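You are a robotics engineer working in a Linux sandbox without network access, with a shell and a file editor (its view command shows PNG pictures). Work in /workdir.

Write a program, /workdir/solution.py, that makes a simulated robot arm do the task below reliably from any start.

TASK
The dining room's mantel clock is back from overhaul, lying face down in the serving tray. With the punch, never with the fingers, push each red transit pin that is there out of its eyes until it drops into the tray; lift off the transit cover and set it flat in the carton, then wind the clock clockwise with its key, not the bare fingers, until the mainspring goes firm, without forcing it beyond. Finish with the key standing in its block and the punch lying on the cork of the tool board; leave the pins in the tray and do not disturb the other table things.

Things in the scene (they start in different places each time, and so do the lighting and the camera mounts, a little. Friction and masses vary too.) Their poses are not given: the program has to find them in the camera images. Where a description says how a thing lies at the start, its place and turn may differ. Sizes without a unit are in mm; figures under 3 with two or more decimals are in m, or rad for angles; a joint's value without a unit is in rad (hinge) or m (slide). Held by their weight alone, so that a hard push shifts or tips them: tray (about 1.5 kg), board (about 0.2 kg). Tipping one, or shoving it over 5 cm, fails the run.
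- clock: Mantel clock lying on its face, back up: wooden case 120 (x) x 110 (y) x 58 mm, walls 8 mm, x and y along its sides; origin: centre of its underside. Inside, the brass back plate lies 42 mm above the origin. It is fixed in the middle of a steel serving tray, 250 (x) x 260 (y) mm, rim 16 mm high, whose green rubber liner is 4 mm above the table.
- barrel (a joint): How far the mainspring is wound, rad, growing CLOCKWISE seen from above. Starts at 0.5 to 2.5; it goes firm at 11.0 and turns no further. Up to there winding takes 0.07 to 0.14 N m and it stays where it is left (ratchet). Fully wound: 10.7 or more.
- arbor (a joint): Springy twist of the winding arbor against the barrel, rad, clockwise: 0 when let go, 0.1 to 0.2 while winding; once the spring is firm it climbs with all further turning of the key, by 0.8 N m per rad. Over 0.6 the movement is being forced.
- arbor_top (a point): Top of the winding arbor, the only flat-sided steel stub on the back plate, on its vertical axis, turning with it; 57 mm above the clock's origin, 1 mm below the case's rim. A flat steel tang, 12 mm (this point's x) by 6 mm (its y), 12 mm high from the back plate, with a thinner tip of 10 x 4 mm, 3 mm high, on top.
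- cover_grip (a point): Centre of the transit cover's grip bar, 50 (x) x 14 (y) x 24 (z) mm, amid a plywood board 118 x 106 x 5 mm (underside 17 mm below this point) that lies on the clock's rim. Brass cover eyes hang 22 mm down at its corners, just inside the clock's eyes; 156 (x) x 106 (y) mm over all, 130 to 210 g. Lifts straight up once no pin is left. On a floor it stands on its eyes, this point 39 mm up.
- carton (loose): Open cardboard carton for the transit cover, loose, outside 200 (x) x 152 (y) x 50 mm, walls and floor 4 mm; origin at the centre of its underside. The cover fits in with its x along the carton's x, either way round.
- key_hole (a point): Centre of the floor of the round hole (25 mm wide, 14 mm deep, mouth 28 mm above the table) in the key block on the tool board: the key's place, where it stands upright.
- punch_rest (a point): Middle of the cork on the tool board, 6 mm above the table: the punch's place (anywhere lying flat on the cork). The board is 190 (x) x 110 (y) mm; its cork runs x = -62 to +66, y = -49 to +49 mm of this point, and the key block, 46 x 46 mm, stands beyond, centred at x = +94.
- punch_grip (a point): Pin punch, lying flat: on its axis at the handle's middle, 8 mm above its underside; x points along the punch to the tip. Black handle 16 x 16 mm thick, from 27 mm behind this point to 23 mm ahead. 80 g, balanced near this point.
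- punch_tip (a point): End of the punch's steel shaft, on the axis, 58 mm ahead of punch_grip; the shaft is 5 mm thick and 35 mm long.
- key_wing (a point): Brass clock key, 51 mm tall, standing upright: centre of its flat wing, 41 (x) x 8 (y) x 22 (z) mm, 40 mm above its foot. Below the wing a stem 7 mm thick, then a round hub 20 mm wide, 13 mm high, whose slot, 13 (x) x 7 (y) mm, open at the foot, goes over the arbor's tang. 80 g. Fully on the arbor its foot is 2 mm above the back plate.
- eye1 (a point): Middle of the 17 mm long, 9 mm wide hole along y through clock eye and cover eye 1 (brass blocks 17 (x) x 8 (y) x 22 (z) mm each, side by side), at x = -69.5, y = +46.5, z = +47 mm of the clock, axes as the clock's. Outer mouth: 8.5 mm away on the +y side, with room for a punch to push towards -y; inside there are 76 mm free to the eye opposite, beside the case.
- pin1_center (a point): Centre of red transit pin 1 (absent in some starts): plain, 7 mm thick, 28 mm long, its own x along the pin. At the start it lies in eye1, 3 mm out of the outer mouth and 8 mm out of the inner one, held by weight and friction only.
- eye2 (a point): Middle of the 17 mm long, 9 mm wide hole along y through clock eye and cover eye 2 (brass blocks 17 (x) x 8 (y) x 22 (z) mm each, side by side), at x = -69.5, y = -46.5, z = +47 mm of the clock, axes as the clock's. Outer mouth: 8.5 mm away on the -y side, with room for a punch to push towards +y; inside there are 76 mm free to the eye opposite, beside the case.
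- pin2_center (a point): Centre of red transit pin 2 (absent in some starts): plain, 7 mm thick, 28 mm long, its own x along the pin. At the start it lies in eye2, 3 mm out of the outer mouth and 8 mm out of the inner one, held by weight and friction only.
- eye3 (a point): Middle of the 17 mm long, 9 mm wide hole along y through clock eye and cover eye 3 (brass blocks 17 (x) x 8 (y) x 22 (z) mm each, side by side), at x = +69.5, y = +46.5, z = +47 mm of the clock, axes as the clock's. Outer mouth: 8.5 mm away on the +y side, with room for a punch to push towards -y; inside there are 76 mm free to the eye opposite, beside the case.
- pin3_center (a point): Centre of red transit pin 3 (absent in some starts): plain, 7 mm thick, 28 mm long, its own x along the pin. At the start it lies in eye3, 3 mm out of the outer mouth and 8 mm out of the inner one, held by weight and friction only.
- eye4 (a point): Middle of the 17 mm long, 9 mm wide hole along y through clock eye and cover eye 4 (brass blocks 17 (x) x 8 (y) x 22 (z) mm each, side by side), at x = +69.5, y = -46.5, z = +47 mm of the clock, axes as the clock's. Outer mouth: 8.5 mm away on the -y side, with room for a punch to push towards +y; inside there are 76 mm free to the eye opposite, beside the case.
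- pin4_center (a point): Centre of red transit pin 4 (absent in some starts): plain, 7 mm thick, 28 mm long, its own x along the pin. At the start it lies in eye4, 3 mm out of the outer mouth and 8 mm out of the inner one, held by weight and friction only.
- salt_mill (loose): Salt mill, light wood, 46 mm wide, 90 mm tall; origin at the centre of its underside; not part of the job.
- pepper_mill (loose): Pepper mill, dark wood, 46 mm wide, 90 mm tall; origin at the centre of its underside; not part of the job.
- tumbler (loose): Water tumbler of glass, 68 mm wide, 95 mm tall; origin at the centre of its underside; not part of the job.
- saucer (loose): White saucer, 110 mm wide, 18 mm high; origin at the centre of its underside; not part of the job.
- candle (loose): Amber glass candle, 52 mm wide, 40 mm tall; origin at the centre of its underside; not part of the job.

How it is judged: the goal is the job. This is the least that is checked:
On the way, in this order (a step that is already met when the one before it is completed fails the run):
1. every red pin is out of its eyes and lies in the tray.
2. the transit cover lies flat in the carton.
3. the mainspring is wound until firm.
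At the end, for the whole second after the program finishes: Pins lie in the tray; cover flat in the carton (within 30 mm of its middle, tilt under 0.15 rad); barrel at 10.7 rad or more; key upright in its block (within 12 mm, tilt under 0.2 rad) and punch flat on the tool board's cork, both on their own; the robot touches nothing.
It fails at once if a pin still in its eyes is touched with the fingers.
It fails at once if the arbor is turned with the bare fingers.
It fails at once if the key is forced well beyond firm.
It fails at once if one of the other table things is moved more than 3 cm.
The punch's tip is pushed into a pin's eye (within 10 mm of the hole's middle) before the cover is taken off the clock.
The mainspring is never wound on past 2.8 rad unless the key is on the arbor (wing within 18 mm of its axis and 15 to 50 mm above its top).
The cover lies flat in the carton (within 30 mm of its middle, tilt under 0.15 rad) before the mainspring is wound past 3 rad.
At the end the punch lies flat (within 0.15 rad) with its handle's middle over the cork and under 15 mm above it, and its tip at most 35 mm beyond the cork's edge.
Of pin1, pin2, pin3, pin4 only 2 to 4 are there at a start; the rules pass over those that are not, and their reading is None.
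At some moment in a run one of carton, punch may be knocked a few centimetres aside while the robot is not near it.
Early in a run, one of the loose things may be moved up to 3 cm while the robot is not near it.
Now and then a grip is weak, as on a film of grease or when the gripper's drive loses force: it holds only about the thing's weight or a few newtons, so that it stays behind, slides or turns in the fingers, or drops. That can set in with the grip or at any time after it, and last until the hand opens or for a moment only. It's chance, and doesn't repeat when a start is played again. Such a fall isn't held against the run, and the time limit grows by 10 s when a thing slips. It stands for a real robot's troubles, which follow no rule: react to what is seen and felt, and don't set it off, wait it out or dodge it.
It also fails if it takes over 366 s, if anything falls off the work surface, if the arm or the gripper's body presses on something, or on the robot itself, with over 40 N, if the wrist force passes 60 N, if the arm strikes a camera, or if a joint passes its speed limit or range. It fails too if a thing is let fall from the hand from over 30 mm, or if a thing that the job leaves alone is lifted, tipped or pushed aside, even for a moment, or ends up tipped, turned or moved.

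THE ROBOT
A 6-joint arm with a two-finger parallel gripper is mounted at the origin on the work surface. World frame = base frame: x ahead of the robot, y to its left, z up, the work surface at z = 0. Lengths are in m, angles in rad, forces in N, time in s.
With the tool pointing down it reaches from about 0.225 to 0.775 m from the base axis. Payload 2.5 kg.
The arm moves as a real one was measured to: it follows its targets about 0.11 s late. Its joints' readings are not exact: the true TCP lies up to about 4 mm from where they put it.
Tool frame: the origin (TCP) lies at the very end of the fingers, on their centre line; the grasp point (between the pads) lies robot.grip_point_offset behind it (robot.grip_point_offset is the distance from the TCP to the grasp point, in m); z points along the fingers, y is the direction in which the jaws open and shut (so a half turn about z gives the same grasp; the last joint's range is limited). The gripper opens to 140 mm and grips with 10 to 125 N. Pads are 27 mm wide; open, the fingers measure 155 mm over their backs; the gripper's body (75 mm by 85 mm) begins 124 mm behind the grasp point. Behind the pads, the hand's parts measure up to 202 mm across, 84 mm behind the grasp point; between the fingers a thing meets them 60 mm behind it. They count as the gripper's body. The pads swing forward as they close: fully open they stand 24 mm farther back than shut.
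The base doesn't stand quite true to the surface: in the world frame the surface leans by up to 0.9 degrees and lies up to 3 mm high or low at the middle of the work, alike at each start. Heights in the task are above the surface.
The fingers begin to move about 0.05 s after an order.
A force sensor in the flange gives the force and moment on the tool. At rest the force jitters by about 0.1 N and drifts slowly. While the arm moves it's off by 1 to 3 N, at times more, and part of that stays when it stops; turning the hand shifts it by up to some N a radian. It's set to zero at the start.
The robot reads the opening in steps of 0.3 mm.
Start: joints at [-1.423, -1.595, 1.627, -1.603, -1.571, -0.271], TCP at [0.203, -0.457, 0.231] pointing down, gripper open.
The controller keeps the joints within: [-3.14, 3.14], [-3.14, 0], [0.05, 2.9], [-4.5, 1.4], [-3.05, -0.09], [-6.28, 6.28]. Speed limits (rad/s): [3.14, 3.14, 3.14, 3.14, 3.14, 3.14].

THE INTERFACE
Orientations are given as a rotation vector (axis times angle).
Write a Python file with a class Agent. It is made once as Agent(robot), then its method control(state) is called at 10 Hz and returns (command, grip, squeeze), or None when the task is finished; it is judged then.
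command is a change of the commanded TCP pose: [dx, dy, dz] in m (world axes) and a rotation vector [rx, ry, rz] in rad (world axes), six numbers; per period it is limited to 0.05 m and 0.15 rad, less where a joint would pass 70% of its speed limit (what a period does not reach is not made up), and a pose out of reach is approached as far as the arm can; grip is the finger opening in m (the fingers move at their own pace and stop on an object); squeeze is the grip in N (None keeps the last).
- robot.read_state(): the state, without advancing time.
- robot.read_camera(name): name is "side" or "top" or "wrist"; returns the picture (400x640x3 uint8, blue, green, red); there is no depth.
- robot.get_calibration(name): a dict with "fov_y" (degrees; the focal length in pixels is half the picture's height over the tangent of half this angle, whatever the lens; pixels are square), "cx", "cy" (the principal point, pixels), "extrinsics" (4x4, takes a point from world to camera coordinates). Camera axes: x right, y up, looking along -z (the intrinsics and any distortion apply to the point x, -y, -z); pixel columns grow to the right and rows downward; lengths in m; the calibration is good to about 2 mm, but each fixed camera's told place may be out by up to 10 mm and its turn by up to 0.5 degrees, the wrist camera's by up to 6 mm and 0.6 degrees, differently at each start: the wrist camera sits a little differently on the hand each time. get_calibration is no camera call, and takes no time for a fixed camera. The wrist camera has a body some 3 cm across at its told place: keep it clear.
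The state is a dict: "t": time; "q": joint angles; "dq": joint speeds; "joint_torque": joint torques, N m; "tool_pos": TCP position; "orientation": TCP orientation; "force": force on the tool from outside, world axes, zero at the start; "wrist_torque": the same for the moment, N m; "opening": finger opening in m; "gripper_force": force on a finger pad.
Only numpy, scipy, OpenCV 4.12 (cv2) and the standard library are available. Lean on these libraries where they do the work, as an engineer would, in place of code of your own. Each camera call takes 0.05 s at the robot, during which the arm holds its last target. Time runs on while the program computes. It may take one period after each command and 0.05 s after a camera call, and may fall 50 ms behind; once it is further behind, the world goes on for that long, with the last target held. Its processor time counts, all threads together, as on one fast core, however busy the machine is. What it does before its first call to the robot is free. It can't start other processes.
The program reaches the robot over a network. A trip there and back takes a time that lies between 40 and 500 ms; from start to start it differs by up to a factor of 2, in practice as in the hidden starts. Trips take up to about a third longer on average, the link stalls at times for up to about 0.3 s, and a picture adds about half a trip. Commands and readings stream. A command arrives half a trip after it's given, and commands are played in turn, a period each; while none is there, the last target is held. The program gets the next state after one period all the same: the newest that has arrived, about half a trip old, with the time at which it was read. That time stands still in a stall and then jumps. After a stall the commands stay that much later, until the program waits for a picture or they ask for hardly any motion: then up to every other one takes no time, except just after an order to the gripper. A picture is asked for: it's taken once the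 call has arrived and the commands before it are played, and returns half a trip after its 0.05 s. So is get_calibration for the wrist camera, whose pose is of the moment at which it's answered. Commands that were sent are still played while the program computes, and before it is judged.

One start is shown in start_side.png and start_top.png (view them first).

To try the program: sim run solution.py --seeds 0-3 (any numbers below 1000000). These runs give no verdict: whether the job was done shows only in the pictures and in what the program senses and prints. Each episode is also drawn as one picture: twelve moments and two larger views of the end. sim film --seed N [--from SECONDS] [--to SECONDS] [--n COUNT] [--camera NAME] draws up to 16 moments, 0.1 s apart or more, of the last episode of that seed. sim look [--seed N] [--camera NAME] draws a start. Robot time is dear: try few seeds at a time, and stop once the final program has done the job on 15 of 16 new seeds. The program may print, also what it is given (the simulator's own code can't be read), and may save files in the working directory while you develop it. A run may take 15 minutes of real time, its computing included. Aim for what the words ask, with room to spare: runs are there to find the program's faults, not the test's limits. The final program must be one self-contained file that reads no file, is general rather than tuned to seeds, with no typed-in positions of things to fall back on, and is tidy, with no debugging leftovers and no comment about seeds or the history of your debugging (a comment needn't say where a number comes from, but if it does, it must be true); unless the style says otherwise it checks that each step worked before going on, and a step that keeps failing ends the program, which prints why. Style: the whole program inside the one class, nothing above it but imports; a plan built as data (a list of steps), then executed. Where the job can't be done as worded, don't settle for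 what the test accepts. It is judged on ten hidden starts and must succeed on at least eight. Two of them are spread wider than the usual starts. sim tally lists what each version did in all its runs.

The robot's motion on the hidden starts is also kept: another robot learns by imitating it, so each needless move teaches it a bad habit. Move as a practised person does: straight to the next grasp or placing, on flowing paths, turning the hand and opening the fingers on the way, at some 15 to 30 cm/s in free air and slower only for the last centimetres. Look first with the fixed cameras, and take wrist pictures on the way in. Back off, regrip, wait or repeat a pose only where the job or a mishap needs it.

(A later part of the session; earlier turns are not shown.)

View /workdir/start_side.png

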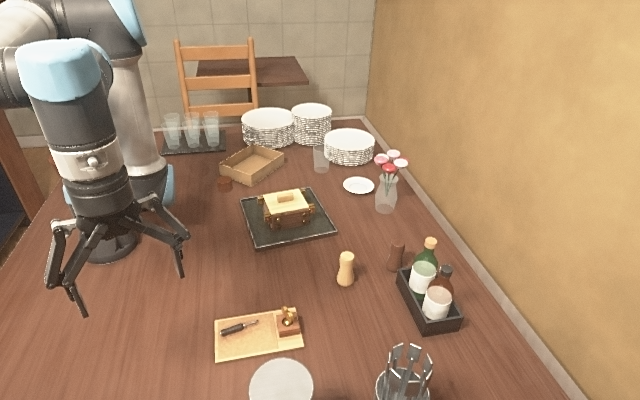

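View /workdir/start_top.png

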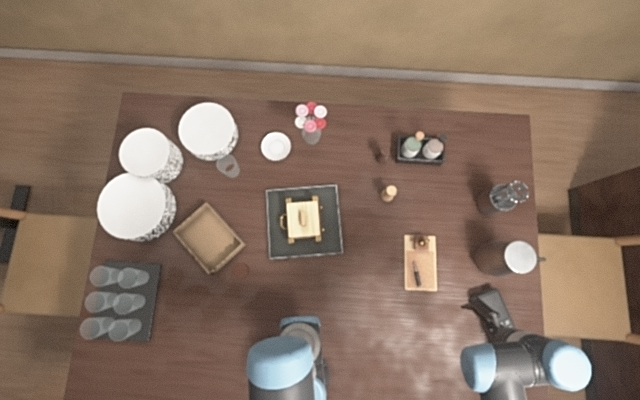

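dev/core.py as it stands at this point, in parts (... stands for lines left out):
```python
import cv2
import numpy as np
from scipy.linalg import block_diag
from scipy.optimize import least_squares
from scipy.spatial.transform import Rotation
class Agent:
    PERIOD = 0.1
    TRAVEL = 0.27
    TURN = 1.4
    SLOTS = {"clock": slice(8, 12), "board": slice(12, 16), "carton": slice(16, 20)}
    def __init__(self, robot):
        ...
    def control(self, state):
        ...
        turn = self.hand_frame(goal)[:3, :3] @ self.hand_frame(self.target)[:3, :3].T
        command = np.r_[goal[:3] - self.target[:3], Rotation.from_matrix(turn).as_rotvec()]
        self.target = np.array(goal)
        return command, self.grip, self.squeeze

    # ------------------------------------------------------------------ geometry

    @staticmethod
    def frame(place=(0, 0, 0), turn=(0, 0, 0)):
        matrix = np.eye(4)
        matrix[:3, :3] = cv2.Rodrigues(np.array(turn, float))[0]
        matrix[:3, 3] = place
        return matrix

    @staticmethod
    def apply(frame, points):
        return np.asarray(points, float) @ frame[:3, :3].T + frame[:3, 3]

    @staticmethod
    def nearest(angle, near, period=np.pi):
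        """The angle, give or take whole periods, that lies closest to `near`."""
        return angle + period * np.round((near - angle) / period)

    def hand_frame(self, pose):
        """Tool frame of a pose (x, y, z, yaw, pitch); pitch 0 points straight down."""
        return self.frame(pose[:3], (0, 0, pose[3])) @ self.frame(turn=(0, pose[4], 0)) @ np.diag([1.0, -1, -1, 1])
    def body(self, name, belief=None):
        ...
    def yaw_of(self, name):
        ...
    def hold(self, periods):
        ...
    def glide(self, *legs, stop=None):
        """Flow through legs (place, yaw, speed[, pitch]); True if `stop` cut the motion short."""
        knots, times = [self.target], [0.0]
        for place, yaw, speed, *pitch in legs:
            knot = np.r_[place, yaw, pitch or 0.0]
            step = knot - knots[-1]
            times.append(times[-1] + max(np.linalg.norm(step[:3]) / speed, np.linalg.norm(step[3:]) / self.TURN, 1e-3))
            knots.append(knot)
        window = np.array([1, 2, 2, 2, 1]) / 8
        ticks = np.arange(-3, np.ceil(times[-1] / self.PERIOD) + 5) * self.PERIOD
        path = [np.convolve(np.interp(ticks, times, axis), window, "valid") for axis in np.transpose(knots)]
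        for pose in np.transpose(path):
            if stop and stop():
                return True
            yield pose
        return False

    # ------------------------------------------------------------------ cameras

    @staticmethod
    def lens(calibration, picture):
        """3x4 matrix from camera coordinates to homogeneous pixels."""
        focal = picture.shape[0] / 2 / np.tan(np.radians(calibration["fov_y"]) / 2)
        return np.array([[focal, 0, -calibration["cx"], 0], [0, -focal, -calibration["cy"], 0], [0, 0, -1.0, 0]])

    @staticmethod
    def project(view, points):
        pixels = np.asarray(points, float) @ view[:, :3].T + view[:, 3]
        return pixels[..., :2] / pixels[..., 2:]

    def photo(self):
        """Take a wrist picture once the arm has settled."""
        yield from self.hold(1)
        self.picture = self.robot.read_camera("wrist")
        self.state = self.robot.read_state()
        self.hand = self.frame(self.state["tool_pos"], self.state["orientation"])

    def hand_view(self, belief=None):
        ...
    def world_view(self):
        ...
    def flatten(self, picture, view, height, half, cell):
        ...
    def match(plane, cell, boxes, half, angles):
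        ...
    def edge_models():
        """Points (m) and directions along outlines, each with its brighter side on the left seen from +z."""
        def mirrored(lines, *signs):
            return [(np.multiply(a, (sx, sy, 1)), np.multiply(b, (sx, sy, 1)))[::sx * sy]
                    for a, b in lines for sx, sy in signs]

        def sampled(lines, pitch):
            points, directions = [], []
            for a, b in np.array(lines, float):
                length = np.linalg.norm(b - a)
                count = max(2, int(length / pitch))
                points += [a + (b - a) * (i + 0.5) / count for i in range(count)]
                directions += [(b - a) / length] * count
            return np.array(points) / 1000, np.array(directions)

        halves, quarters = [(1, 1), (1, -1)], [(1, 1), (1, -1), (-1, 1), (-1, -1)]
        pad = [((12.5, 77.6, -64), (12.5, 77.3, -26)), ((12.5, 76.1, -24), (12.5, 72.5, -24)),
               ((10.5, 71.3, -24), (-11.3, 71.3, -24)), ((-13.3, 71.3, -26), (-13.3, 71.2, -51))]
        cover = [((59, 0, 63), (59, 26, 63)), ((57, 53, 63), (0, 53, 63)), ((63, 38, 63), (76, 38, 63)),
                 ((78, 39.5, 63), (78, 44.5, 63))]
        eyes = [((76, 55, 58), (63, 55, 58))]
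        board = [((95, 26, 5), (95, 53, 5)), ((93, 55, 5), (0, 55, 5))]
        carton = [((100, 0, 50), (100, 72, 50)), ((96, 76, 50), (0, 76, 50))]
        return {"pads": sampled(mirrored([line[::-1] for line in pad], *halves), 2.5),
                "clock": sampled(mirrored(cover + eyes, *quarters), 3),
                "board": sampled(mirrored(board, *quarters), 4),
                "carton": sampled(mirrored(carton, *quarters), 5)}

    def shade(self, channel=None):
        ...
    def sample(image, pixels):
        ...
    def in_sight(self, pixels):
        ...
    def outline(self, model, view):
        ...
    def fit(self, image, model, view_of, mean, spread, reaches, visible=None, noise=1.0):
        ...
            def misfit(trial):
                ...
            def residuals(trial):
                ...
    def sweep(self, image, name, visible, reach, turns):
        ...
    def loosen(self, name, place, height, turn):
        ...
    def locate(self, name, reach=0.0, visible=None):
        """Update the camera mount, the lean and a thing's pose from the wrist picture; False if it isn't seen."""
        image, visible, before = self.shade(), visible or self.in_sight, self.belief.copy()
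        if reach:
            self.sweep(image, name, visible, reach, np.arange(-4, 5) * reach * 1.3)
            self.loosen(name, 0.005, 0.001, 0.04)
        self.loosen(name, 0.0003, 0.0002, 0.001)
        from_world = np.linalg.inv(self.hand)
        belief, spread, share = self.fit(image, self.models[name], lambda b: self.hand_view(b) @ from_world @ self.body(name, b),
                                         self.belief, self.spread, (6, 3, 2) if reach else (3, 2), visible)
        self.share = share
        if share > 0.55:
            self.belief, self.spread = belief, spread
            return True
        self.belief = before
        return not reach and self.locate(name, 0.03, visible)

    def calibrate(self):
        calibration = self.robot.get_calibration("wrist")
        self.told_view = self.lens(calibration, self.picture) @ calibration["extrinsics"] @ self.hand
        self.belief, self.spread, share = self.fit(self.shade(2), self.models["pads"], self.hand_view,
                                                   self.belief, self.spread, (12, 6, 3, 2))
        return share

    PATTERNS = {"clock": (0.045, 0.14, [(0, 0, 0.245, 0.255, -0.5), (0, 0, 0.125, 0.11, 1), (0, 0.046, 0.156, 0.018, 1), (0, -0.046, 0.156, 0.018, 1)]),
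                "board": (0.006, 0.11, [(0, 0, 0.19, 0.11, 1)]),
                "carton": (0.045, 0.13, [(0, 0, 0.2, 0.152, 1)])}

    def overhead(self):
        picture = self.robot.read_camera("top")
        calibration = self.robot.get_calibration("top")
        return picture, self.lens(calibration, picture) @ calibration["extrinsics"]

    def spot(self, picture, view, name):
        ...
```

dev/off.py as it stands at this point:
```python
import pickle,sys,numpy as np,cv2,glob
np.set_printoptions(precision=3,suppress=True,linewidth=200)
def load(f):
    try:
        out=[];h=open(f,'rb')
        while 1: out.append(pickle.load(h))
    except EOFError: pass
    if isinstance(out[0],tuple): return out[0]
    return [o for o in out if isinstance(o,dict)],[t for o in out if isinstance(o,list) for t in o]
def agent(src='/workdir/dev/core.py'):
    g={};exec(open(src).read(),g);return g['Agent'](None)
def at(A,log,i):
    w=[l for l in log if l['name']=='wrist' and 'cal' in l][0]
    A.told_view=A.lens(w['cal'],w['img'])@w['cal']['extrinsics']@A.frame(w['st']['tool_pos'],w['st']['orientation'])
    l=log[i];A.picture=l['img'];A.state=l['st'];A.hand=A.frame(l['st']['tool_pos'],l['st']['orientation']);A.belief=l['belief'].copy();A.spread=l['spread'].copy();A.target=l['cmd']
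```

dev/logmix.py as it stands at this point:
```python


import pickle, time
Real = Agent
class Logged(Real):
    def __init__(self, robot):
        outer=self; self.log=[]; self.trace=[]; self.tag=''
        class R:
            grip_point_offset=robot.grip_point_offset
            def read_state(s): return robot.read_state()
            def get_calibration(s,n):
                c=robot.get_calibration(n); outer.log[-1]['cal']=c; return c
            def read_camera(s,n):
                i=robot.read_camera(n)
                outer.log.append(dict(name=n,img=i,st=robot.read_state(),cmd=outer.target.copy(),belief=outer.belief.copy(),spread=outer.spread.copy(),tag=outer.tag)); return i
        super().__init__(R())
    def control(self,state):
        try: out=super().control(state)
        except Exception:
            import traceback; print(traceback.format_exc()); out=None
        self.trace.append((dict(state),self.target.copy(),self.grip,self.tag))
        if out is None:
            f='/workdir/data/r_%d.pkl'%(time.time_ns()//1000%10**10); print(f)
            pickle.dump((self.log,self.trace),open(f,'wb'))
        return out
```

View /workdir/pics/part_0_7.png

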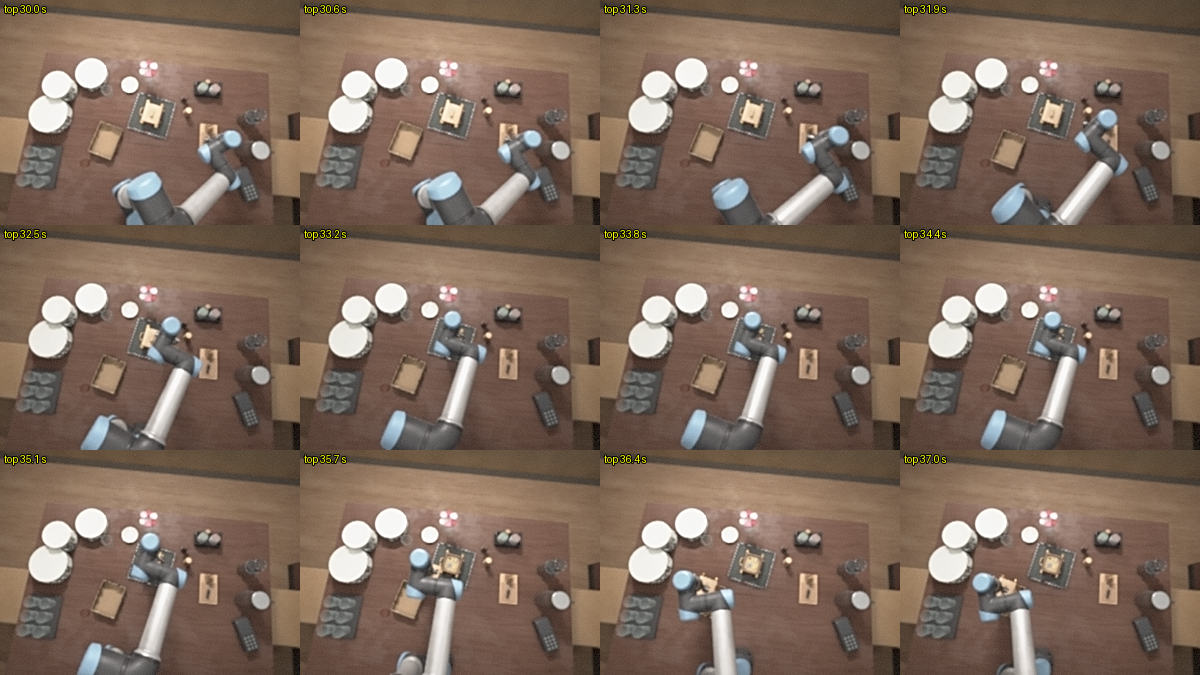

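```bash
cd /workdir; cat > solution.py <<'E'
import cv2
import numpy as np
from scipy.optimize import least_squares
from scipy.spatial.transform import Rotation


class Agent:
    """Unpins, uncovers and winds a mantel clock.

    The top camera finds the things roughly. Wrist pictures then refine one estimate, the belief, that
    holds the wrist camera's mounting error, the lean of the table and the things' poses. Each step of
    the plan is a generator of hand poses (x, y, z, yaw, pitch), one per control period. A step that
    goes wrong raises RuntimeError(reason, step to resume at).
    """

    PERIOD = 0.1
    TRAVEL = 0.27         # m/s in free air
    TURN = 1.4            # rad/s
    CLEAR = 0.115         # height at which the fingertips pass over the table things
    TRIES = 5
    SLOTS = {"clock": slice(8, 12), "board": slice(12, 16), "carton": slice(16, 20)}

    # Top-view patterns: height, half size, boxes (x, y, length, width, yellowness).
    PATTERNS = {
        "clock": (0.045, 0.14, [(0, 0, 0.245, 0.255, -0.5), (0, 0, 0.125, 0.11, 1),
                                (0, 0.046, 0.156, 0.018, 1), (0, -0.046, 0.156, 0.018, 1)]),
        "board": (0.006, 0.11, [(0, 0, 0.19, 0.11, 1)]),
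        "carton": (0.045, 0.13, [(0, 0, 0.2, 0.152, 1)]),
    }
    PUNCH = [(-0.002, 0, 0.05, 0.016, -1), (0.04, 0, 0.036, 0.006, -0.8)]
    CORK, BLOCK = -0.022, 0.072     # x of their middles from the board's middle

    def __init__(self, robot):
        cv2.setNumThreads(1)
        self.robot = robot
        self.plan = [
            ("survey", self.survey),
            ("take punch", self.take_punch),
            ("push pins", self.push_pins),
            ("lay punch", self.lay_punch),
            ("take cover", self.take_cover),
            ("stow cover", self.stow_cover),
            ("find arbor", self.find_arbor),
            ("take key", self.take_key),
            ("seat key", self.seat_key),
            ("wind", self.wind),
            ("return key", self.return_key),
            ("withdraw", self.withdraw),
        ]
        self.script = None
        self.models = self.edge_models()
        self.belief = np.zeros(20)
        self.spread = np.diag(np.r_[[0.003] * 3, [0.005] * 3, [0.009] * 2, np.ones(12)] ** 2)
        self.grip, self.squeeze = 0.14, 40.0
        self.holding = None
        self.eyes_cleared = []
        self.misses = 0
        self.wound = 0.0

    def control(self, state):
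        self.state = state
        if self.script is None:
            self.target = np.r_[state["tool_pos"], self.actual_yaw(), 0.0]
            self.script = self.execute()
        goal = next(self.script, None)
        if goal is None:
            return None
        turn = self.hand_frame(goal)[:3, :3] @ self.hand_frame(self.target)[:3, :3].T
        command = np.r_[goal[:3] - self.target[:3], Rotation.from_matrix(turn).as_rotvec()]
        self.target = np.array(goal)
        return command, self.grip, self.squeeze

    def execute(self):
        names = [name for name, _ in self.plan]
        failures = dict.fromkeys(names, 0)
        index = 0
        while index < len(self.plan):
            name, action = self.plan[index]
            self.tag = name
            try:
                yield from action()
                index += 1
            except RuntimeError as trouble:
                reason, resume = (*trouble.args, name)[:2]
                failures[name] += 1
                print(f"{self.state['t']:.1f} s, {name}: {reason}")
                if failures[name] >= self.TRIES:
                    print(f"Giving up: '{name}' keeps failing.")
                    return
                index = names.index(resume)
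        print("The clock is wound and the tools are back in their places.")

    # ------------------------------------------------------------------ steps

    def survey(self):
        """Find the things with the top camera, and the wrist camera's true mount from the finger pads."""
        picture, view = self.overhead()
        for name, slot in self.SLOTS.items():
            score, x, y, yaw = self.spot(picture, view, name)
            if score < 0.55:
                raise RuntimeError(f"the {name} is not in the top picture")
            self.belief[slot] = x, y, 0.004 * (name == "clock"), yaw
            self.spread[slot, slot] = np.diag(np.square([0.02, 0.02, 0.005, 0.1]))
        self.clock_from_top = self.belief[self.SLOTS["clock"]][:2].copy()

        plane = self.flatten(picture, view @ self.body("board"), 0.014, (0.15, 0.11), 0.002)
        x, y = self.grid(plane, 0.002)
        yellow = plane[..., 1] - plane[..., 0]
        on_board = (abs(x) < 0.09) & (abs(y) < 0.05)
        yellow = np.where(on_board, np.minimum(yellow / np.median(yellow[on_board]), 1), 1).astype(np.float32)
        _, px, py, angle = self.match(yellow, 0.002, self.PUNCH, 0.062, np.radians(np.arange(0, 360, 8)))
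        self.punch = np.r_[self.at("board", px, py, 0.006), self.yaw_of("board") + angle]
        beside_punch = abs((y - py) * np.cos(angle) - (x - px) * np.sin(angle)) > 0.014
        beside_punch |= abs((x - px) * np.cos(angle) + (y - py) * np.sin(angle) - 0.015) > 0.05
        busy = [np.std(plane[beside_punch & (abs(x - end * self.BLOCK) < 0.016) & (abs(y) < 0.025), 1]) for end in (1, -1)]
        self.debug("ends", busy)
        if busy[1] > busy[0]:
            self.belief[self.SLOTS["board"]][3] += np.pi

        yield from self.photo(settle=0)
        calibration = self.robot.get_calibration("wrist")
        self.told_view = self.lens(calibration, self.picture) @ calibration["extrinsics"] @ self.hand
        belief, spread, share = self.fit(self.shade(2), self.models["pads"], self.hand_view,
                                         self.belief, self.spread, (12, 6, 3, 2))
        self.debug("pads", share)
        if share > 0.5:
            self.belief, self.spread = belief, spread

    def take_punch(self):
        """Pick the punch up with its tip towards the wrist camera."""
        if self.holding:
            yield from self.lay_punch()
        self.grip = 0.036
        place, yaw = self.punch[:3], self.choose_yaw(self.punch[3], self.punch, 2 * np.pi, bias=0)
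        yield from self.travel(place - 0.03 * self.heading(yaw) + (0, 0, 0.085), yaw, self.CLEAR)
        yield from self.photo()
        self.locate("board", 0.03)
        self.find_punch(place)
        place, yaw = self.punch[:3], self.choose_yaw(self.punch[3], self.punch, 2 * np.pi, bias=0)
        over = 0.03 if abs(yaw - self.target[3]) < 0.4 else 0.08
        yield from self.glide((place + (0, 0, over), yaw, 0.2), (place + (0, 0, 0.02), yaw, 0.2),
                              (place + (0, 0, 0.002), yaw, 0.08))
        yield from self.grasp("punch", 0.0125, 60)
        # The closing pads press the punch about a millimetre lower in the hand.
        rise = self.body("board")[2, :2] @ self.heading(yaw - self.yaw_of("board"))[:2]
        self.tip = np.array([0.058, 0.0, -(0.006 - 0.0009 + 0.05 * rise)])

    def push_pins(self):
        """Push the pins out, one side of the clock after the other, and check the eyes from above."""
        side_yaw = {side: self.yaw_of("clock") - side * np.pi / 2 for side in (-1, 1)}
        side = min(side_yaw, key=lambda s: (side_yaw[s] - self.target[3] + 0.5) % (2 * np.pi))
        pins = yield from self.inspect_eyes(self.choose_yaw(side_yaw[side], self.at("clock"), 2 * np.pi))
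        if not pins and not self.eyes_cleared:
            raise RuntimeError("no pin is to be seen")
        while pins:
            eye = min(pins, key=lambda e: (e[1] != side, np.linalg.norm(self.at("clock", 0.07 * e[0]) - self.target[:3])))
            yield from self.push_pin(*eye)
            side = eye[1]
            pins.remove(eye)
        if (yield from self.inspect_eyes(self.choose_yaw(self.yaw_of("clock"), self.at("board")))):
            raise RuntimeError("a pin is still in its eyes", "take punch")

    def inspect_eyes(self, yaw):
        """Look down on the clock; the eyes (x sign, y sign) out of which a red pin sticks."""
        yield from self.travel(self.at("clock", 0, 0, 0.118) - 0.074 * self.heading(yaw), yaw, self.CLEAR)
        yield from self.photo()
        self.require("clock", 0.0 if self.eyes_cleared else 0.03)
        blue, green, red = cv2.split(cv2.GaussianBlur(self.picture.astype(np.float32), (0, 0), 1))
        redness = (red + blue - 2 * green) / (red + green + 10)
        pins = []
        for eye in ((-1, -1), (1, -1), (-1, 1), (1, 1)):
            stub = [(eye[0] * x, eye[1] * y, 0.048) for x in (0.0685, 0.0705) for y in (0.033, 0.035)]
            value = self.sample(redness, self.project(self.world_view() @ self.body("clock"), [stub])).mean()
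            self.debug("red", eye, value)
            if value > 0.12 and self.eyes_cleared.count(eye) < 2:
                pins.append(eye)
        return pins

    def push_pin(self, end, side):
        def aim():
            return self.nearest(self.yaw_of("clock") - side * np.pi / 2, yaw, 2 * np.pi)

        def tip_at(depth):
            """Hand position that has the tip `depth` inside the eye's outer mouth."""
            trim = (0, 0, 0.002, -0.002, 0)[self.misses % 5]
            point = self.at("clock", end * 0.0695, side * (0.055 - depth), 0.047 + trim)
            return point - self.hand_frame((0, 0, 0, aim(), 0))[:3, :3] @ self.tip

        yaw = self.choose_yaw(self.yaw_of("clock") - side * np.pi / 2, self.at("clock"), 2 * np.pi)
        if self.target[2] < 0.08 and abs(yaw - self.target[3]) < 0.1:
            yield from self.glide((self.exit_point, yaw, 0.1), (tip_at(-0.018), yaw, 0.22), (tip_at(-0.012), yaw, 0.1))
        else:
            yield from self.travel(tip_at(-0.012), yaw, self.CLEAR)
        yield from self.photo()
        self.require("clock")
        self.check_punch()
        blocked = self.feel(self.heading(yaw), 4.5)
        outcome = yield from self.glide((tip_at(-0.007), aim(), 0.04), (tip_at(0.022), aim(), 0.03), stop=blocked)
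        self.exit_point = tip_at(-0.028)
        if outcome:
            self.misses += 1
            self.loosen("clock", 0.005, 0.0, 0.03)
            raise RuntimeError("the punch missed the hole", "take punch")
        self.eyes_cleared.append((end, side))

    def lay_punch(self):
        """Lay the punch on the middle of the cork."""
        yaw = self.choose_yaw(self.target[3], self.at("board"), 2 * np.pi, bias=0)
        place = self.at("board", self.CORK, 0, 0.006) - 0.012 * self.heading(yaw)
        self.squeeze = 20
        yield from self.travel(place + (0, 0, 0.003), yaw, self.CLEAR, creep=0.015, wary=False)
        yield from self.release(0.036)
        self.punch = np.r_[place, yaw]

    def take_cover(self):
        if self.holding:
            yield from self.put_back()
        self.grip = 0.04
        yaw = self.choose_yaw(self.yaw_of("clock"), self.at("clock"))
        yield from self.travel(self.at("clock", 0, 0, 0.067), yaw, self.CLEAR, creep=0.025)
        self.grip, self.squeeze = 0.0, 20
        yield from self.hold(1)
        score, x, y, carton_yaw = self.spot(*self.overhead(), "carton")
        if score > 0.7:
            x, y = (x, y) + self.belief[self.SLOTS["clock"]][:2] - self.clock_from_top
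            self.belief[self.SLOTS["carton"]] = x, y, 0.0, carton_yaw
        yield from self.grasp("cover", 0.013, 20)

    def stow_cover(self):
        def beside_cover(pixels):
            (right, front), (left, _) = self.project(self.hand_view(), [(0.062, 0.056, 0.003), (0.062, -0.056, 0.003)])
            return self.in_sight(pixels) & ((pixels[:, 1] < front) | (pixels[:, 0] < left) | (pixels[:, 0] > right))

        yaw = self.choose_yaw(self.yaw_of("carton"), self.at("carton"))
        yield from self.travel(self.at("carton", 0, 0, 0.105), yaw, self.CLEAR + 0.03, ease=0.03)
        yield from self.photo()
        self.require("carton", 0.021, beside_cover)
        yaw = self.nearest(self.yaw_of("carton"), yaw)
        struck = self.feel((0, 0, -1), 6)
        self.squeeze = 12
        if (yield from self.glide((self.at("carton", 0, 0, 0.09), yaw, 0.1), (self.at("carton", 0, 0, 0.05), yaw, 0.1),
                                  (self.at("carton", 0, 0, 0.0365), yaw, 0.05), stop=struck)):
            raise RuntimeError("the cover met the carton's wall")
        yield from self.release(0.04)

    def find_arbor(self):
        """Find the arbor by the steel ratchet wheel around it, on the way to the key."""
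        yaw = self.choose_yaw(self.target[3] + 0.5, self.at("board"), 2 * np.pi)
        yield from self.travel(self.at("clock", 0, 0, 0.112) - 0.074 * self.heading(yaw), yaw, self.CLEAR)
        yield from self.photo()
        plane = self.flatten(self.brassiness(), self.world_view() @ self.body("clock"), 0.044, (0.055, 0.05), 0.001)
        score, x, y, _ = self.match(plane, 0.001, [(0, 0, 0.032, 0.018, -1), (0, 0, 0.018, 0.032, -1)], 0.021, [0])
        self.debug("wheel", score, x, y)
        if score < 0.5:
            raise RuntimeError("the ratchet wheel is not to be seen")
        self.arbor = np.r_[self.at("clock", x, y, 0.057), 0.0]
        self.measure_arbor(np.radians(np.arange(0, 180, 2)))

    def take_key(self):
        if self.holding:
            yield from self.put_back()
        self.grip = 0.03
        yaw = self.choose_yaw(self.target[3] + 0.4, self.at("board"), 2 * np.pi)
        yield from self.travel(self.at("board", self.BLOCK, 0, 0.1) - 0.06 * self.heading(yaw), yaw, self.CLEAR)
        yield from self.photo()
        self.require("board")
        score, place, angle = self.find_key()
        yaw = self.choose_yaw(angle, place)
        yield from self.glide((place + (0, 0, 0.062), yaw, 0.2), (place + (0, 0, 0.03), yaw, 0.09))
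        yield from self.grasp("key", 0.007, 20)
        self.foot = np.array([0.0, 0.0, 0.03])

    def key_at(self, point, yaw):
        """Hand position that has the key's foot at `point`."""
        return point - self.hand_frame((0, 0, 0, yaw, 0))[:3, :3] @ self.foot

    def seat_key(self):
        yaw = self.arbor[3] + np.pi * np.floor((self.last_joint(self.arbor, self.arbor[3]) + 6.1) / np.pi)
        hover = self.key_at(self.arbor[:3] + (0, 0, 0.012), yaw) - 0.028 * self.heading(yaw)
        yield from self.travel(hover, yaw, self.CLEAR + 0.025, ease=0.018)
        yield from self.photo()
        self.measure_arbor(yaw + np.radians(np.arange(-14, 15, 1)))
        yaw = self.arbor[3]
        self.squeeze = 12
        felt = self.feel((0, 0, -1), 3)
        yield from self.glide((self.key_at(self.arbor[:3] + (0, 0, 0.005), yaw), yaw, 0.08),
                              (self.key_at(self.arbor[:3] - (0, 0, 0.0045), yaw), yaw, 0.02))
        yield from self.hold(6)
        if felt():
            yield from self.photo()
            raise RuntimeError("the key does not go on", "return key")
        yield from self.glide((self.key_at(self.arbor[:3] - (0, 0, 0.012), yaw), yaw, 0.02))

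    def wind(self):
        self.squeeze = 30
        rate, history = 0.0, []
        start = self.target[3]
        axis = np.r_[self.arbor[:2], self.target[2] + -self.foot[2]]
        while True:
            rate = min(rate + 0.35, self.TURN, max(0.25, np.sqrt(max(4 * (8.2 - self.wound), 0))))
            yaw = self.target[3] - rate * self.PERIOD
            if self.last_joint(axis, yaw) > 6.2:
                self.debug("out of range")
                break
            self.wound += rate * self.PERIOD
            yield np.r_[self.key_at(axis, yaw), yaw, 0]
            history.append((start - self.actual_yaw(), self.state["wrist_torque"][2]))
            earlier = [torque for turned, torque in history if 0.25 < history[-1][0] - turned < 0.7]
            if history[-1][0] > 2 and history[-1][1] - np.median(earlier) > 0.1:
                self.debug("firm", history[-1], self.arbor[3] - self.yaw_of("clock"))
                break
        yaw = self.actual_yaw() + 0.25
        yield from self.glide((self.key_at(axis, yaw), yaw, 0.1))

    def return_key(self):
        yaw = self.choose_yaw(self.target[3], self.at("board"), 2 * np.pi, bias=0)
        hover = self.key_at(self.at("board", self.BLOCK, 0, 0.045), yaw) - 0.02 * self.heading(yaw)
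        yield from self.travel(hover, yaw, self.CLEAR + 0.025, ease=0.018)
        yield from self.photo()
        self.require("board")
        self.squeeze = 12
        struck = self.feel((0, 0, -1), 5)
        yield from self.glide((self.key_at(self.at("board", self.BLOCK, 0, 0.037), yaw), yaw, 0.08),
                              (self.key_at(self.at("board", self.BLOCK, 0, 0.0155), yaw), yaw, 0.03), stop=struck)
        yield from self.release(0.03)

    def withdraw(self):
        yaw = self.target[3]
        yield from self.travel(self.at("board", 0.03, 0, 0.14) - 0.075 * self.heading(yaw), yaw, self.CLEAR)
        yield from self.photo()
        self.require("board")
        self.find_key()

    def debug(self, *values):
        pass

    # ------------------------------------------------------------------ finding the tools

    def find_punch(self, around):
        view = self.world_view() @ self.frame(around)
        blue, _, red = cv2.split(self.picture.astype(np.float32))
        place, angle = np.zeros(2), 0.0
        for cell, span, turns in ((0.002, 0.13, np.arange(0, 360, 6)), (0.0007, 0.068, np.arange(-5, 6, 1))):
            plane = self.flatten(red - blue, view @ self.frame((*place, 0)), 0.01, (span, span), cell)
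            score, *shift, angle = self.match(plane, cell, self.PUNCH, 0.062, angle + np.radians(turns))
            place = place + shift
        self.debug("punch", score, place, angle)
        on_board = self.apply(np.linalg.inv(self.body("board")), around + (*place, 0))
        self.punch = np.r_[self.at("board", *on_board[:2], 0.006), angle]

    def check_punch(self):
        pass

    def brassiness(self):
        blue, green, _ = cv2.split(self.picture.astype(np.float32))
        return cv2.GaussianBlur((green - blue) / (green + 20), (0, 0), 0.7)

    def measure_arbor(self, angles):
        """Centre the arbor on its ratchet wheel and take its angle from the tang's bright top."""
        view = self.world_view() @ self.frame(self.arbor[:3])
        shift, _, share = self.fit(self.brassiness(), self.models["wheel"], lambda s: view @ self.frame((*s, 0)),
                                   np.zeros(2), np.eye(2) * 0.003 ** 2, (5, 3), self.in_sight)
        plane = self.flatten(self.shade(), view @ self.frame((*shift, 0)), 0.0, (0.0085, 0.0085), 0.00025)
        plane = cv2.GaussianBlur(plane, (0, 0), 1) - cv2.GaussianBlur(plane, (0, 0), 6)
        tang = [(0, 0, 0.0135, 0.0075, -1), (0, 0, 0.0105, 0.0045, 1)]
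        score, x, y, angle = self.match(plane, 0.00025, tang, 0.0075, angles)
        self.debug("arbor", share, shift * 1e3, score, x * 1e3, y * 1e3, np.degrees(angle) % 180)
        self.arbor = np.r_[self.arbor[:3] + (*shift, 0), angle]

    def find_key(self):
        """(score, foot, yaw) of the key standing in its block, told from the wood by its hue."""
        blue, green, red = cv2.split(self.picture.astype(np.float32))
        hue = np.clip((green - blue) / (abs(red - blue) + 10), 0.4, 0.65)
        view = self.world_view() @ self.body("board") @ self.frame((self.BLOCK, 0, 0))
        plane = self.flatten(hue, view, 0.059, (0.023, 0.023), 0.0005)
        score, x, y, angle = self.match(plane, 0.0005, [(0, 0, 0.041, 0.009, 1)], 0.019, np.radians(np.arange(0, 180, 2)))
        self.debug("key", score, x * 1e3, y * 1e3, np.degrees(angle))
        return score, self.at("board", self.BLOCK, 0, 0.014), self.yaw_of("board") + angle

    # ------------------------------------------------------------------ hand

    def grasp(self, thing, width, squeeze):
        self.grip, self.squeeze = 0.0, squeeze
        for _ in range(20):
            yield self.target
            if self.state["gripper_force"] > squeeze / 2 or self.state["opening"] < 0.002:
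                break
        self.holding, self.width, self.home, self.exit_point = thing, width, self.target, None
        if abs(self.state["opening"] - width) > 0.004 or self.state["gripper_force"] < squeeze / 2:
            yield from self.release(0.04)
            raise RuntimeError(f"no firm grip on the {thing}")

    def release(self, opening):
        yield self.target
        self.holding, self.grip = None, opening
        yield from self.hold(3)

    def put_back(self):
        """Set the held thing down where it was picked up."""
        self.squeeze = 10
        yield from self.glide((np.r_[self.home[:2], self.target[2]], self.home[3], 0.2), (self.home[:3], self.home[3], 0.06), wary=False)
        yield from self.release(0.04)

    def watch_grip(self, wary):
        thing = self.holding
        if thing and self.state["opening"] < self.width - 0.004:
            self.holding = None
            raise RuntimeError(f"the {thing} slipped out of the fingers", f"take {thing}")

    def feel(self, direction, limit):
        """A test for whether something has come to resist a motion along `direction`."""
        rest = self.state["force"]
        return lambda: (rest - self.state["force"]) @ direction > limit

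    # ------------------------------------------------------------------ motion

    def hold(self, periods):
        for _ in range(periods):
            yield self.target

    def glide(self, *legs, stop=None, wary=True):
        """Flow through legs (place, yaw, speed[, pitch]); True if `stop` cut the motion short."""
        knots, times = [self.target], [0.0]
        for place, yaw, speed, *pitch in legs:
            knot = np.r_[place, yaw, pitch or 0.0]
            step = knot - knots[-1]
            times.append(times[-1] + max(np.linalg.norm(step[:3]) / speed, np.linalg.norm(step[3:]) / self.TURN, 1e-3))
            knots.append(knot)
        window = np.array([1, 2, 2, 2, 1]) / 8
        ticks = np.arange(-3, np.ceil(times[-1] / self.PERIOD) + 5) * self.PERIOD
        path = [np.convolve(np.interp(ticks, times, axis), window, "valid") for axis in np.transpose(knots)]
        for pose in np.transpose(path):
            self.watch_grip(wary)
            if stop and stop():
                return True
            yield pose
        return False

    def travel(self, place, yaw, height, ease=0.0, creep=0.0, wary=True):
        """Rise to `height`, cross while turning, come down at `place`; slowly for the first `ease` and last `creep`."""
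        start, old_yaw, legs = self.target[:3], self.target[3], []
        if getattr(self, "exit_point", None) is not None:
            start, self.exit_point = self.exit_point, None
            legs.append((start, old_yaw, 0.1))
        if ease:
            legs.append((start + (0, 0, ease), old_yaw, 0.06))
        if start[2] < height - 0.012:
            legs.append((np.r_[start[:2], height], old_yaw, self.TRAVEL))
        if place[2] < height - 0.025:
            legs.append((np.r_[place[:2], height], yaw, self.TRAVEL))
        if creep:
            legs.append((place + (0, 0, creep), yaw, self.TRAVEL))
        legs.append((place, yaw, 0.07 if creep else self.TRAVEL))
        yield from self.glide(*legs, wary=wary)

    def actual_yaw(self):
        x_axis = Rotation.from_rotvec(self.state["orientation"]).as_matrix()[:, 0]
        return self.nearest(np.arctan2(x_axis[1], x_axis[0]), self.state["q"][0] - self.state["q"][5], 2 * np.pi)

    @staticmethod
    def last_joint(place, yaw):
        """The last joint's angle for a hand pointing down at `place`; the wrist stands 133 mm to the side."""
        return np.arctan2(place[1], place[0]) - np.arcsin(0.133 / np.hypot(*place[:2])) - yaw

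    def choose_yaw(self, angle, place, period=np.pi, bias=0.3):
        """The nearest equivalent yaw within the wrist's range, leaning to where the winding will start."""
        options = self.nearest(angle, self.target[3], period) + period * np.arange(-2, 3)
        joint = self.last_joint(place, options)
        cost = abs(options - self.target[3]) + bias * abs(joint + 4.6) + 100 * (abs(joint) > 5.7)
        return options[cost.argmin()]

    # ------------------------------------------------------------------ geometry

    @staticmethod
    def frame(place=(0, 0, 0), turn=(0, 0, 0)):
        matrix = np.eye(4)
        matrix[:3, :3] = cv2.Rodrigues(np.array(turn, float))[0]
        matrix[:3, 3] = place
        return matrix

    @staticmethod
    def apply(frame, points):
        return np.asarray(points, float) @ frame[:3, :3].T + frame[:3, 3]

    @staticmethod
    def heading(yaw):
        return np.array([np.cos(yaw), np.sin(yaw), 0.0])

    @staticmethod
    def nearest(angle, near, period=np.pi):
        """The angle, give or take whole periods, that lies closest to `near`."""
        return angle + period * np.round((near - angle) / period)

    def hand_frame(self, pose):
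        """Tool frame of a hand pose; pitch 0 points straight down."""
        return self.frame(pose[:3], (0, 0, pose[3])) @ self.frame(turn=(0, pose[4], 0)) @ np.diag([1.0, -1, -1, 1])

    def body(self, name, belief=None):
        belief = self.belief if belief is None else belief
        pose = belief[self.SLOTS[name]]
        return self.frame(pose[:3], (belief[6], belief[7], 0)) @ self.frame(turn=(0, 0, pose[3]))

    def at(self, name, x=0.0, y=0.0, z=0.0):
        return self.apply(self.body(name), (x, y, z))

    def yaw_of(self, name):
        return self.belief[self.SLOTS[name]][3]

E
python3 - <<'E'
c=open('/workdir/dev/core.py').read()
cam=c[c.index("    # ------------------------------------------------------------------ cameras"):]
cam=cam[:cam.index("    def calibrate(self)")]+'''    def require(self, name, reach=0.0, visible=None):
        if not self.locate(name, reach, visible):
            raise RuntimeError(f"the {name} is not where it was seen")

'''+cam[cam.index("    def overhead(self)"):]
cam=cam.replace("def photo(self):","def photo(self, settle=1):").replace("self.hold(1)","self.hold(settle)")
cam=cam.replace("        self.share = share\n","        self.debug(name, share, belief[self.SLOTS[name]] * 1e3)\n")
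cam=cam.replace('''    @staticmethod
    def match(''','''    @staticmethod
    def grid(plane, cell):
        """x and y of each pixel of a flattened picture."""
        return (np.indices(plane.shape[:2]) - np.reshape(plane.shape[:2], (2, 1, 1)) // 2) * cell

    @staticmethod
    def match(''')
cam=cam.replace('''        return {"pads"''','''        rim = [(16.5 * np.cos(angle), -16.5 * np.sin(angle), -13.5) for angle in np.linspace(0, 2 * np.pi, 25)]
        return {"wheel": sampled(list(zip(rim, rim[1:])), 2),
                "pads"''')
open('/workdir/solution.py','a').write(cam)
E
cat > dev/logmix.py <<'E'


import pickle, time
class Agent(Agent):
    def __init__(self, robot):
        outer=self; self.trace=[]; self.tag=''; self.cals={}
        self.fn='/workdir/data/r_%d.pkl'%(time.time_ns()//1000%10**10); self.f=open(self.fn,'wb'); print(self.fn); self.pend=None
        class R:
            grip_point_offset=robot.grip_point_offset
            def read_state(s): return robot.read_state()
            def get_calibration(s,n):
                c=robot.get_calibration(n); outer.pend['cal']=c; return c
            def read_camera(s,n):
                i=robot.read_camera(n); outer.flush()
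                outer.pend=dict(name=n,img=i,st=robot.read_state(),cmd=outer.target.copy(),belief=outer.belief.copy(),spread=outer.spread.copy(),tag=outer.tag,
                   extra={k:np.copy(getattr(outer,k)) for k in ('punch','tip','arbor','foot') if hasattr(outer,k)}); return i
        super().__init__(R())
    def flush(self):
        if self.pend: pickle.dump(self.pend,self.f); self.pend=None
        pickle.dump(self.trace,self.f); self.trace=[]; self.f.flush()
    def debug(self,*v):
        print('  %.1f'%self.state['t'],*[a if isinstance(a,str) else np.round(np.array(a,float),2 if np.max(np.abs(a))>5 else 3).tolist() for a in v])
    def control(self,state):
        try: out=super().control(state)
        except Exception:
            import traceback; print(traceback.format_exc()); out=None
        self.trace.append((dict(state),self.target.copy(),self.grip,self.tag))
        if out is None or self.pend or len(self.trace)>3: self.flush()
        return out
E
sed -i 's/^log,tr=pickle.*/from off import load\nlog,tr=load(sys.argv[1])/' dev/tr.py dev/show.py; sed -i 's/^log=pickle.*/from off import load\nlog=load(sys.argv[1])[0]/' dev/zoom.py; sed -i 's#dev/core.py#solution.py#' dev/off.py
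cat > dev/go.sh <<'E'
cd /workdir; cat solution.py dev/logmix.py $2 > dev/run.py; sim run dev/run.py --seeds $1 | tee dev/last.txt
E
bash dev/go.sh 0-3
```

```text
seed 0: ran (56.48 s, 0.31 s of it while the program computed)
  peaks (forces smoothed over 0.04 s; joint_speed as a share of its limit): {'wrist_N': 39.79, 'joint_speed': 0.58}
  printed:
    /workdir/data/r_6116026247.pkl
      0.0 ends [24.89, 7.17]
      0.5 pads 1.0
      3.3 board 1.0 [518.68, -191.84, -0.88, 87.16]
      3.3 punch 0.599 [-0.007, 0.0] 2.548
    5.4 s, push pins: the punch slipped out of the fingers
      6.5 board 1.0 [518.34, -192.46, -0.89, 92.06]
      6.5 punch 0.595 [-0.001, -0.001] 2.548
      10.7 clock 0.966 [582.77, 79.63, 4.54, -336.92]
      10.7 red [-1.0, -1.0] -0.03
      10.7 red [1.0, -1.0] 0.273
      10.7 red [-1.0, 1.0] 0.208
      10.7 red [1.0, 1.0] 0.224
      12.0 clock 0.988 [582.46, 78.72, 4.51, -337.48]
      15.6 clock 1.0 [582.12, 78.77, 4.4, -337.53]
      21.2 clock 0.977 [581.87, 78.71, 4.54, -337.79]
      25.4 clock 0.959 [581.72, 78.92, 4.69, -336.63]
      25.4 red [-1.0, -1.0] -0.026
      25.4 red [1.0, -1.0] -0.021
      25.4 red [-1.0, 1.0] -0.018
      25.4 red [1.0, 1.0] -0.019
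      33.7 carton 1.0 [476.73, 405.05, 0.42, -32.45]
      37.8 wheel 0.884 -0.012 0.011
      37.8 arbor 0.312 [-0.507, -0.966] 0.396 0.75 1.0 116.0
      39.5 board 1.0 [518.14, -192.38, -0.63, 91.28]
      39.5 key 0.772 -4.0 0.5 54.0
      43.7 arbor 0.417 [1.73, 0.63] 0.381 -1.0 1.0 124.0
    46.0 s, seat key: the key does not go on
      52.1 board 1.0 [518.12, -192.04, -0.82, 91.61]
      55.0 board 1.0 [518.61, -191.79, -0.72, 89.17]
      55.0 key 0.852 -1.5 0.5 118.0
    The clock is wound and the tools are back in their places.
seed 1: ran (39.53 s, 0.18 s of it while the program computed)
  peaks (forces smoothed over 0.04 s; joint_speed as a share of its limit): {'wrist_N': 41.02, 'joint_speed': 0.55}
  printed:
    /workdir/data/r_6116026400.pkl
      0.0 ends [17.13, 7.74]
      0.5 pads 1.0
      3.2 board 1.0 [423.02, -292.58, -1.79, 281.83]
      3.2 punch 0.508 [0.008, -0.016] 2.635
      7.9 clock 0.986 [541.22, 140.53, 4.67, 318.07]
      7.9 red [-1.0, -1.0] 0.184
      7.9 red [1.0, -1.0] 0.122
      7.9 red [-1.0, 1.0] 0.098
      7.9 red [1.0, 1.0] 0.158
      9.2 clock 0.988 [541.4, 139.46, 4.99, 316.83]
      14.9 clock 0.977 [541.04, 139.03, 5.15, 315.06]
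      18.4 clock 0.976 [540.79, 139.35, 5.02, 314.12]
      22.7 clock 0.959 [540.57, 139.47, 5.28, 315.39]
      22.7 red [-1.0, -1.0] -0.0
      22.7 red [1.0, -1.0] 0.01
      22.7 red [-1.0, 1.0] 0.103
      22.7 red [1.0, 1.0] 0.009
      32.1 carton 0.172 [377.43, 417.84, -4.49, 816.87]
    32.1 s, stow cover: the carton is not where it was seen
      33.7 carton 0.169 [375.12, 418.13, -4.47, 831.07]
    33.7 s, stow cover: the carton is not where it was seen
      35.2 carton 0.167 [375.63, 417.05, -3.8, 823.67]
    35.2 s, stow cover: the carton is not where it was seen
      36.7 carton 0.152 [374.45, 417.74, -4.16, 838.33]
    36.7 s, stow cover: the carton is not where it was seen
      38.2 carton 0.197 [375.35, 417.09, -4.09, 814.78]
    38.2 s, stow cover: the carton is not where it was seen
    Giving up: 'stow cover' keeps failing.
seed 2: ran (59.66 s, 0.23 s of it while the program computed)
  peaks (forces smoothed over 0.04 s; joint_speed as a share of its limit): {'wrist_N': 30.98, 'joint_speed': 0.53}
  printed:
    /workdir/data/r_6116027290.pkl
      0.0 ends [17.25, 6.23]
      0.5 pads 1.0
      3.8 board 1.0 [476.46, -431.65, -3.59, -238.57]
      3.8 punch 0.654 [-0.01, 0.0] 1.972
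      8.8 clock 0.973 [534.12, 84.85, 4.71, -282.5]
      8.8 red [-1.0, -1.0] 0.319
      8.8 red [1.0, -1.0] 0.296
      8.8 red [-1.0, 1.0] 0.269
      8.8 red [1.0, 1.0] 0.26
      10.2 clock 1.0 [534.36, 84.08, 4.55, -285.28]
      13.9 clock 0.977 [533.6, 84.0, 3.95, -283.64]
      19.6 clock 0.977 [533.14, 84.21, 3.82, -285.77]
      23.1 clock 0.977 [533.31, 84.44, 3.96, -284.98]
      27.4 clock 0.953 [533.11, 84.37, 4.12, -283.6]
      27.4 red [-1.0, -1.0] -0.038
      27.4 red [1.0, -1.0] -0.029
      27.4 red [-1.0, 1.0] -0.025
      27.4 red [1.0, 1.0] -0.033
      37.1 carton 1.0 [500.66, 373.46, -0.83, 129.35]
      40.9 wheel 0.891 -0.012 0.011
      40.9 arbor 0.354 [-1.132, 0.31] 0.248 1.0 1.0 76.0
      43.8 board 1.0 [476.29, -431.99, -3.43, -238.32]
      43.8 key 0.729 -4.0 0.0 12.0
      49.5 arbor 0.396 [1.325, -0.739] 0.358 -0.75 0.0 66.0
    51.8 s, seat key: the key does not go on
      55.3 board 1.0 [476.39, -431.96, -3.51, -238.18]
      58.2 board 0.991 [476.55, -431.87, -3.44, -240.88]
      58.2 key 0.755 -1.5 -0.5 82.0
    The clock is wound and the tools are back in their places.
seed 3: ran (73.44 s, 0.32 s of it while the program computed)
  peaks (forces smoothed over 0.04 s; joint_speed as a share of its limit): {'wrist_N': 49.86, 'joint_speed': 0.44}
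  printed:
    /workdir/data/r_6116027380.pkl
      0.0 ends [24.79, 6.33]
      0.6 pads 0.957
      2.6 board 1.0 [389.45, -386.11, -2.77, 127.92]
      2.6 punch 0.579 [-0.001, 0.009] 5.74
      7.0 clock 0.993 [636.04, 42.13, 3.39, 63.43]
      7.0 red [-1.0, -1.0] 0.291
      7.0 red [1.0, -1.0] -0.034
      7.0 red [-1.0, 1.0] 0.266
      7.0 red [1.0, 1.0] 0.23
      8.4 clock 0.976 [635.63, 42.26, 2.94, 63.28]
      14.1 clock 0.94 [636.4, 42.77, 2.79, 58.95]
      17.6 clock 0.976 [636.7, 42.24, 2.4, 57.85]
      22.0 clock 0.959 [636.68, 42.41, 2.78, 56.4]
      22.0 red [-1.0, -1.0] -0.024
      22.0 red [1.0, -1.0] -0.031
      22.0 red [-1.0, 1.0] -0.023
      22.0 red [1.0, 1.0] -0.026
      32.2 carton 1.0 [369.14, 309.02, -0.7, 703.81]
      36.4 wheel 0.883 -0.012 0.012
      36.4 arbor 0.354 [-0.604, -1.37] 0.468 0.75 1.0 66.0
      41.6 board 1.0 [389.7, -386.73, -3.36, 123.25]
      41.6 key 0.797 -3.5 0.5 34.0
      49.9 arbor 0.542 [-0.714, 0.831] 0.477 0.25 0.0 68.0
      64.9 firm [9.65, 0.26] 4.272
      69.0 board 1.0 [389.63, -387.22, -3.37, 123.22]
      71.9 board 0.5 [389.95, -386.65, -3.43, 124.71]
      71.9 board 1.0 [391.99, -385.61, -2.6, 142.63]
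      71.9 key 0.803 -1.0 0.5 62.0
    The clock is wound and the tools are back in their places.
seed 0 drawn, picture: /workdir/pics/film_35_0.png
seed 1 drawn, picture: /workdir/pics/film_35_1.png
seed 2 drawn, picture: /workdir/pics/film_35_2.png
seed 3 drawn, picture: /workdir/pics/film_35_3.png
4 run
```

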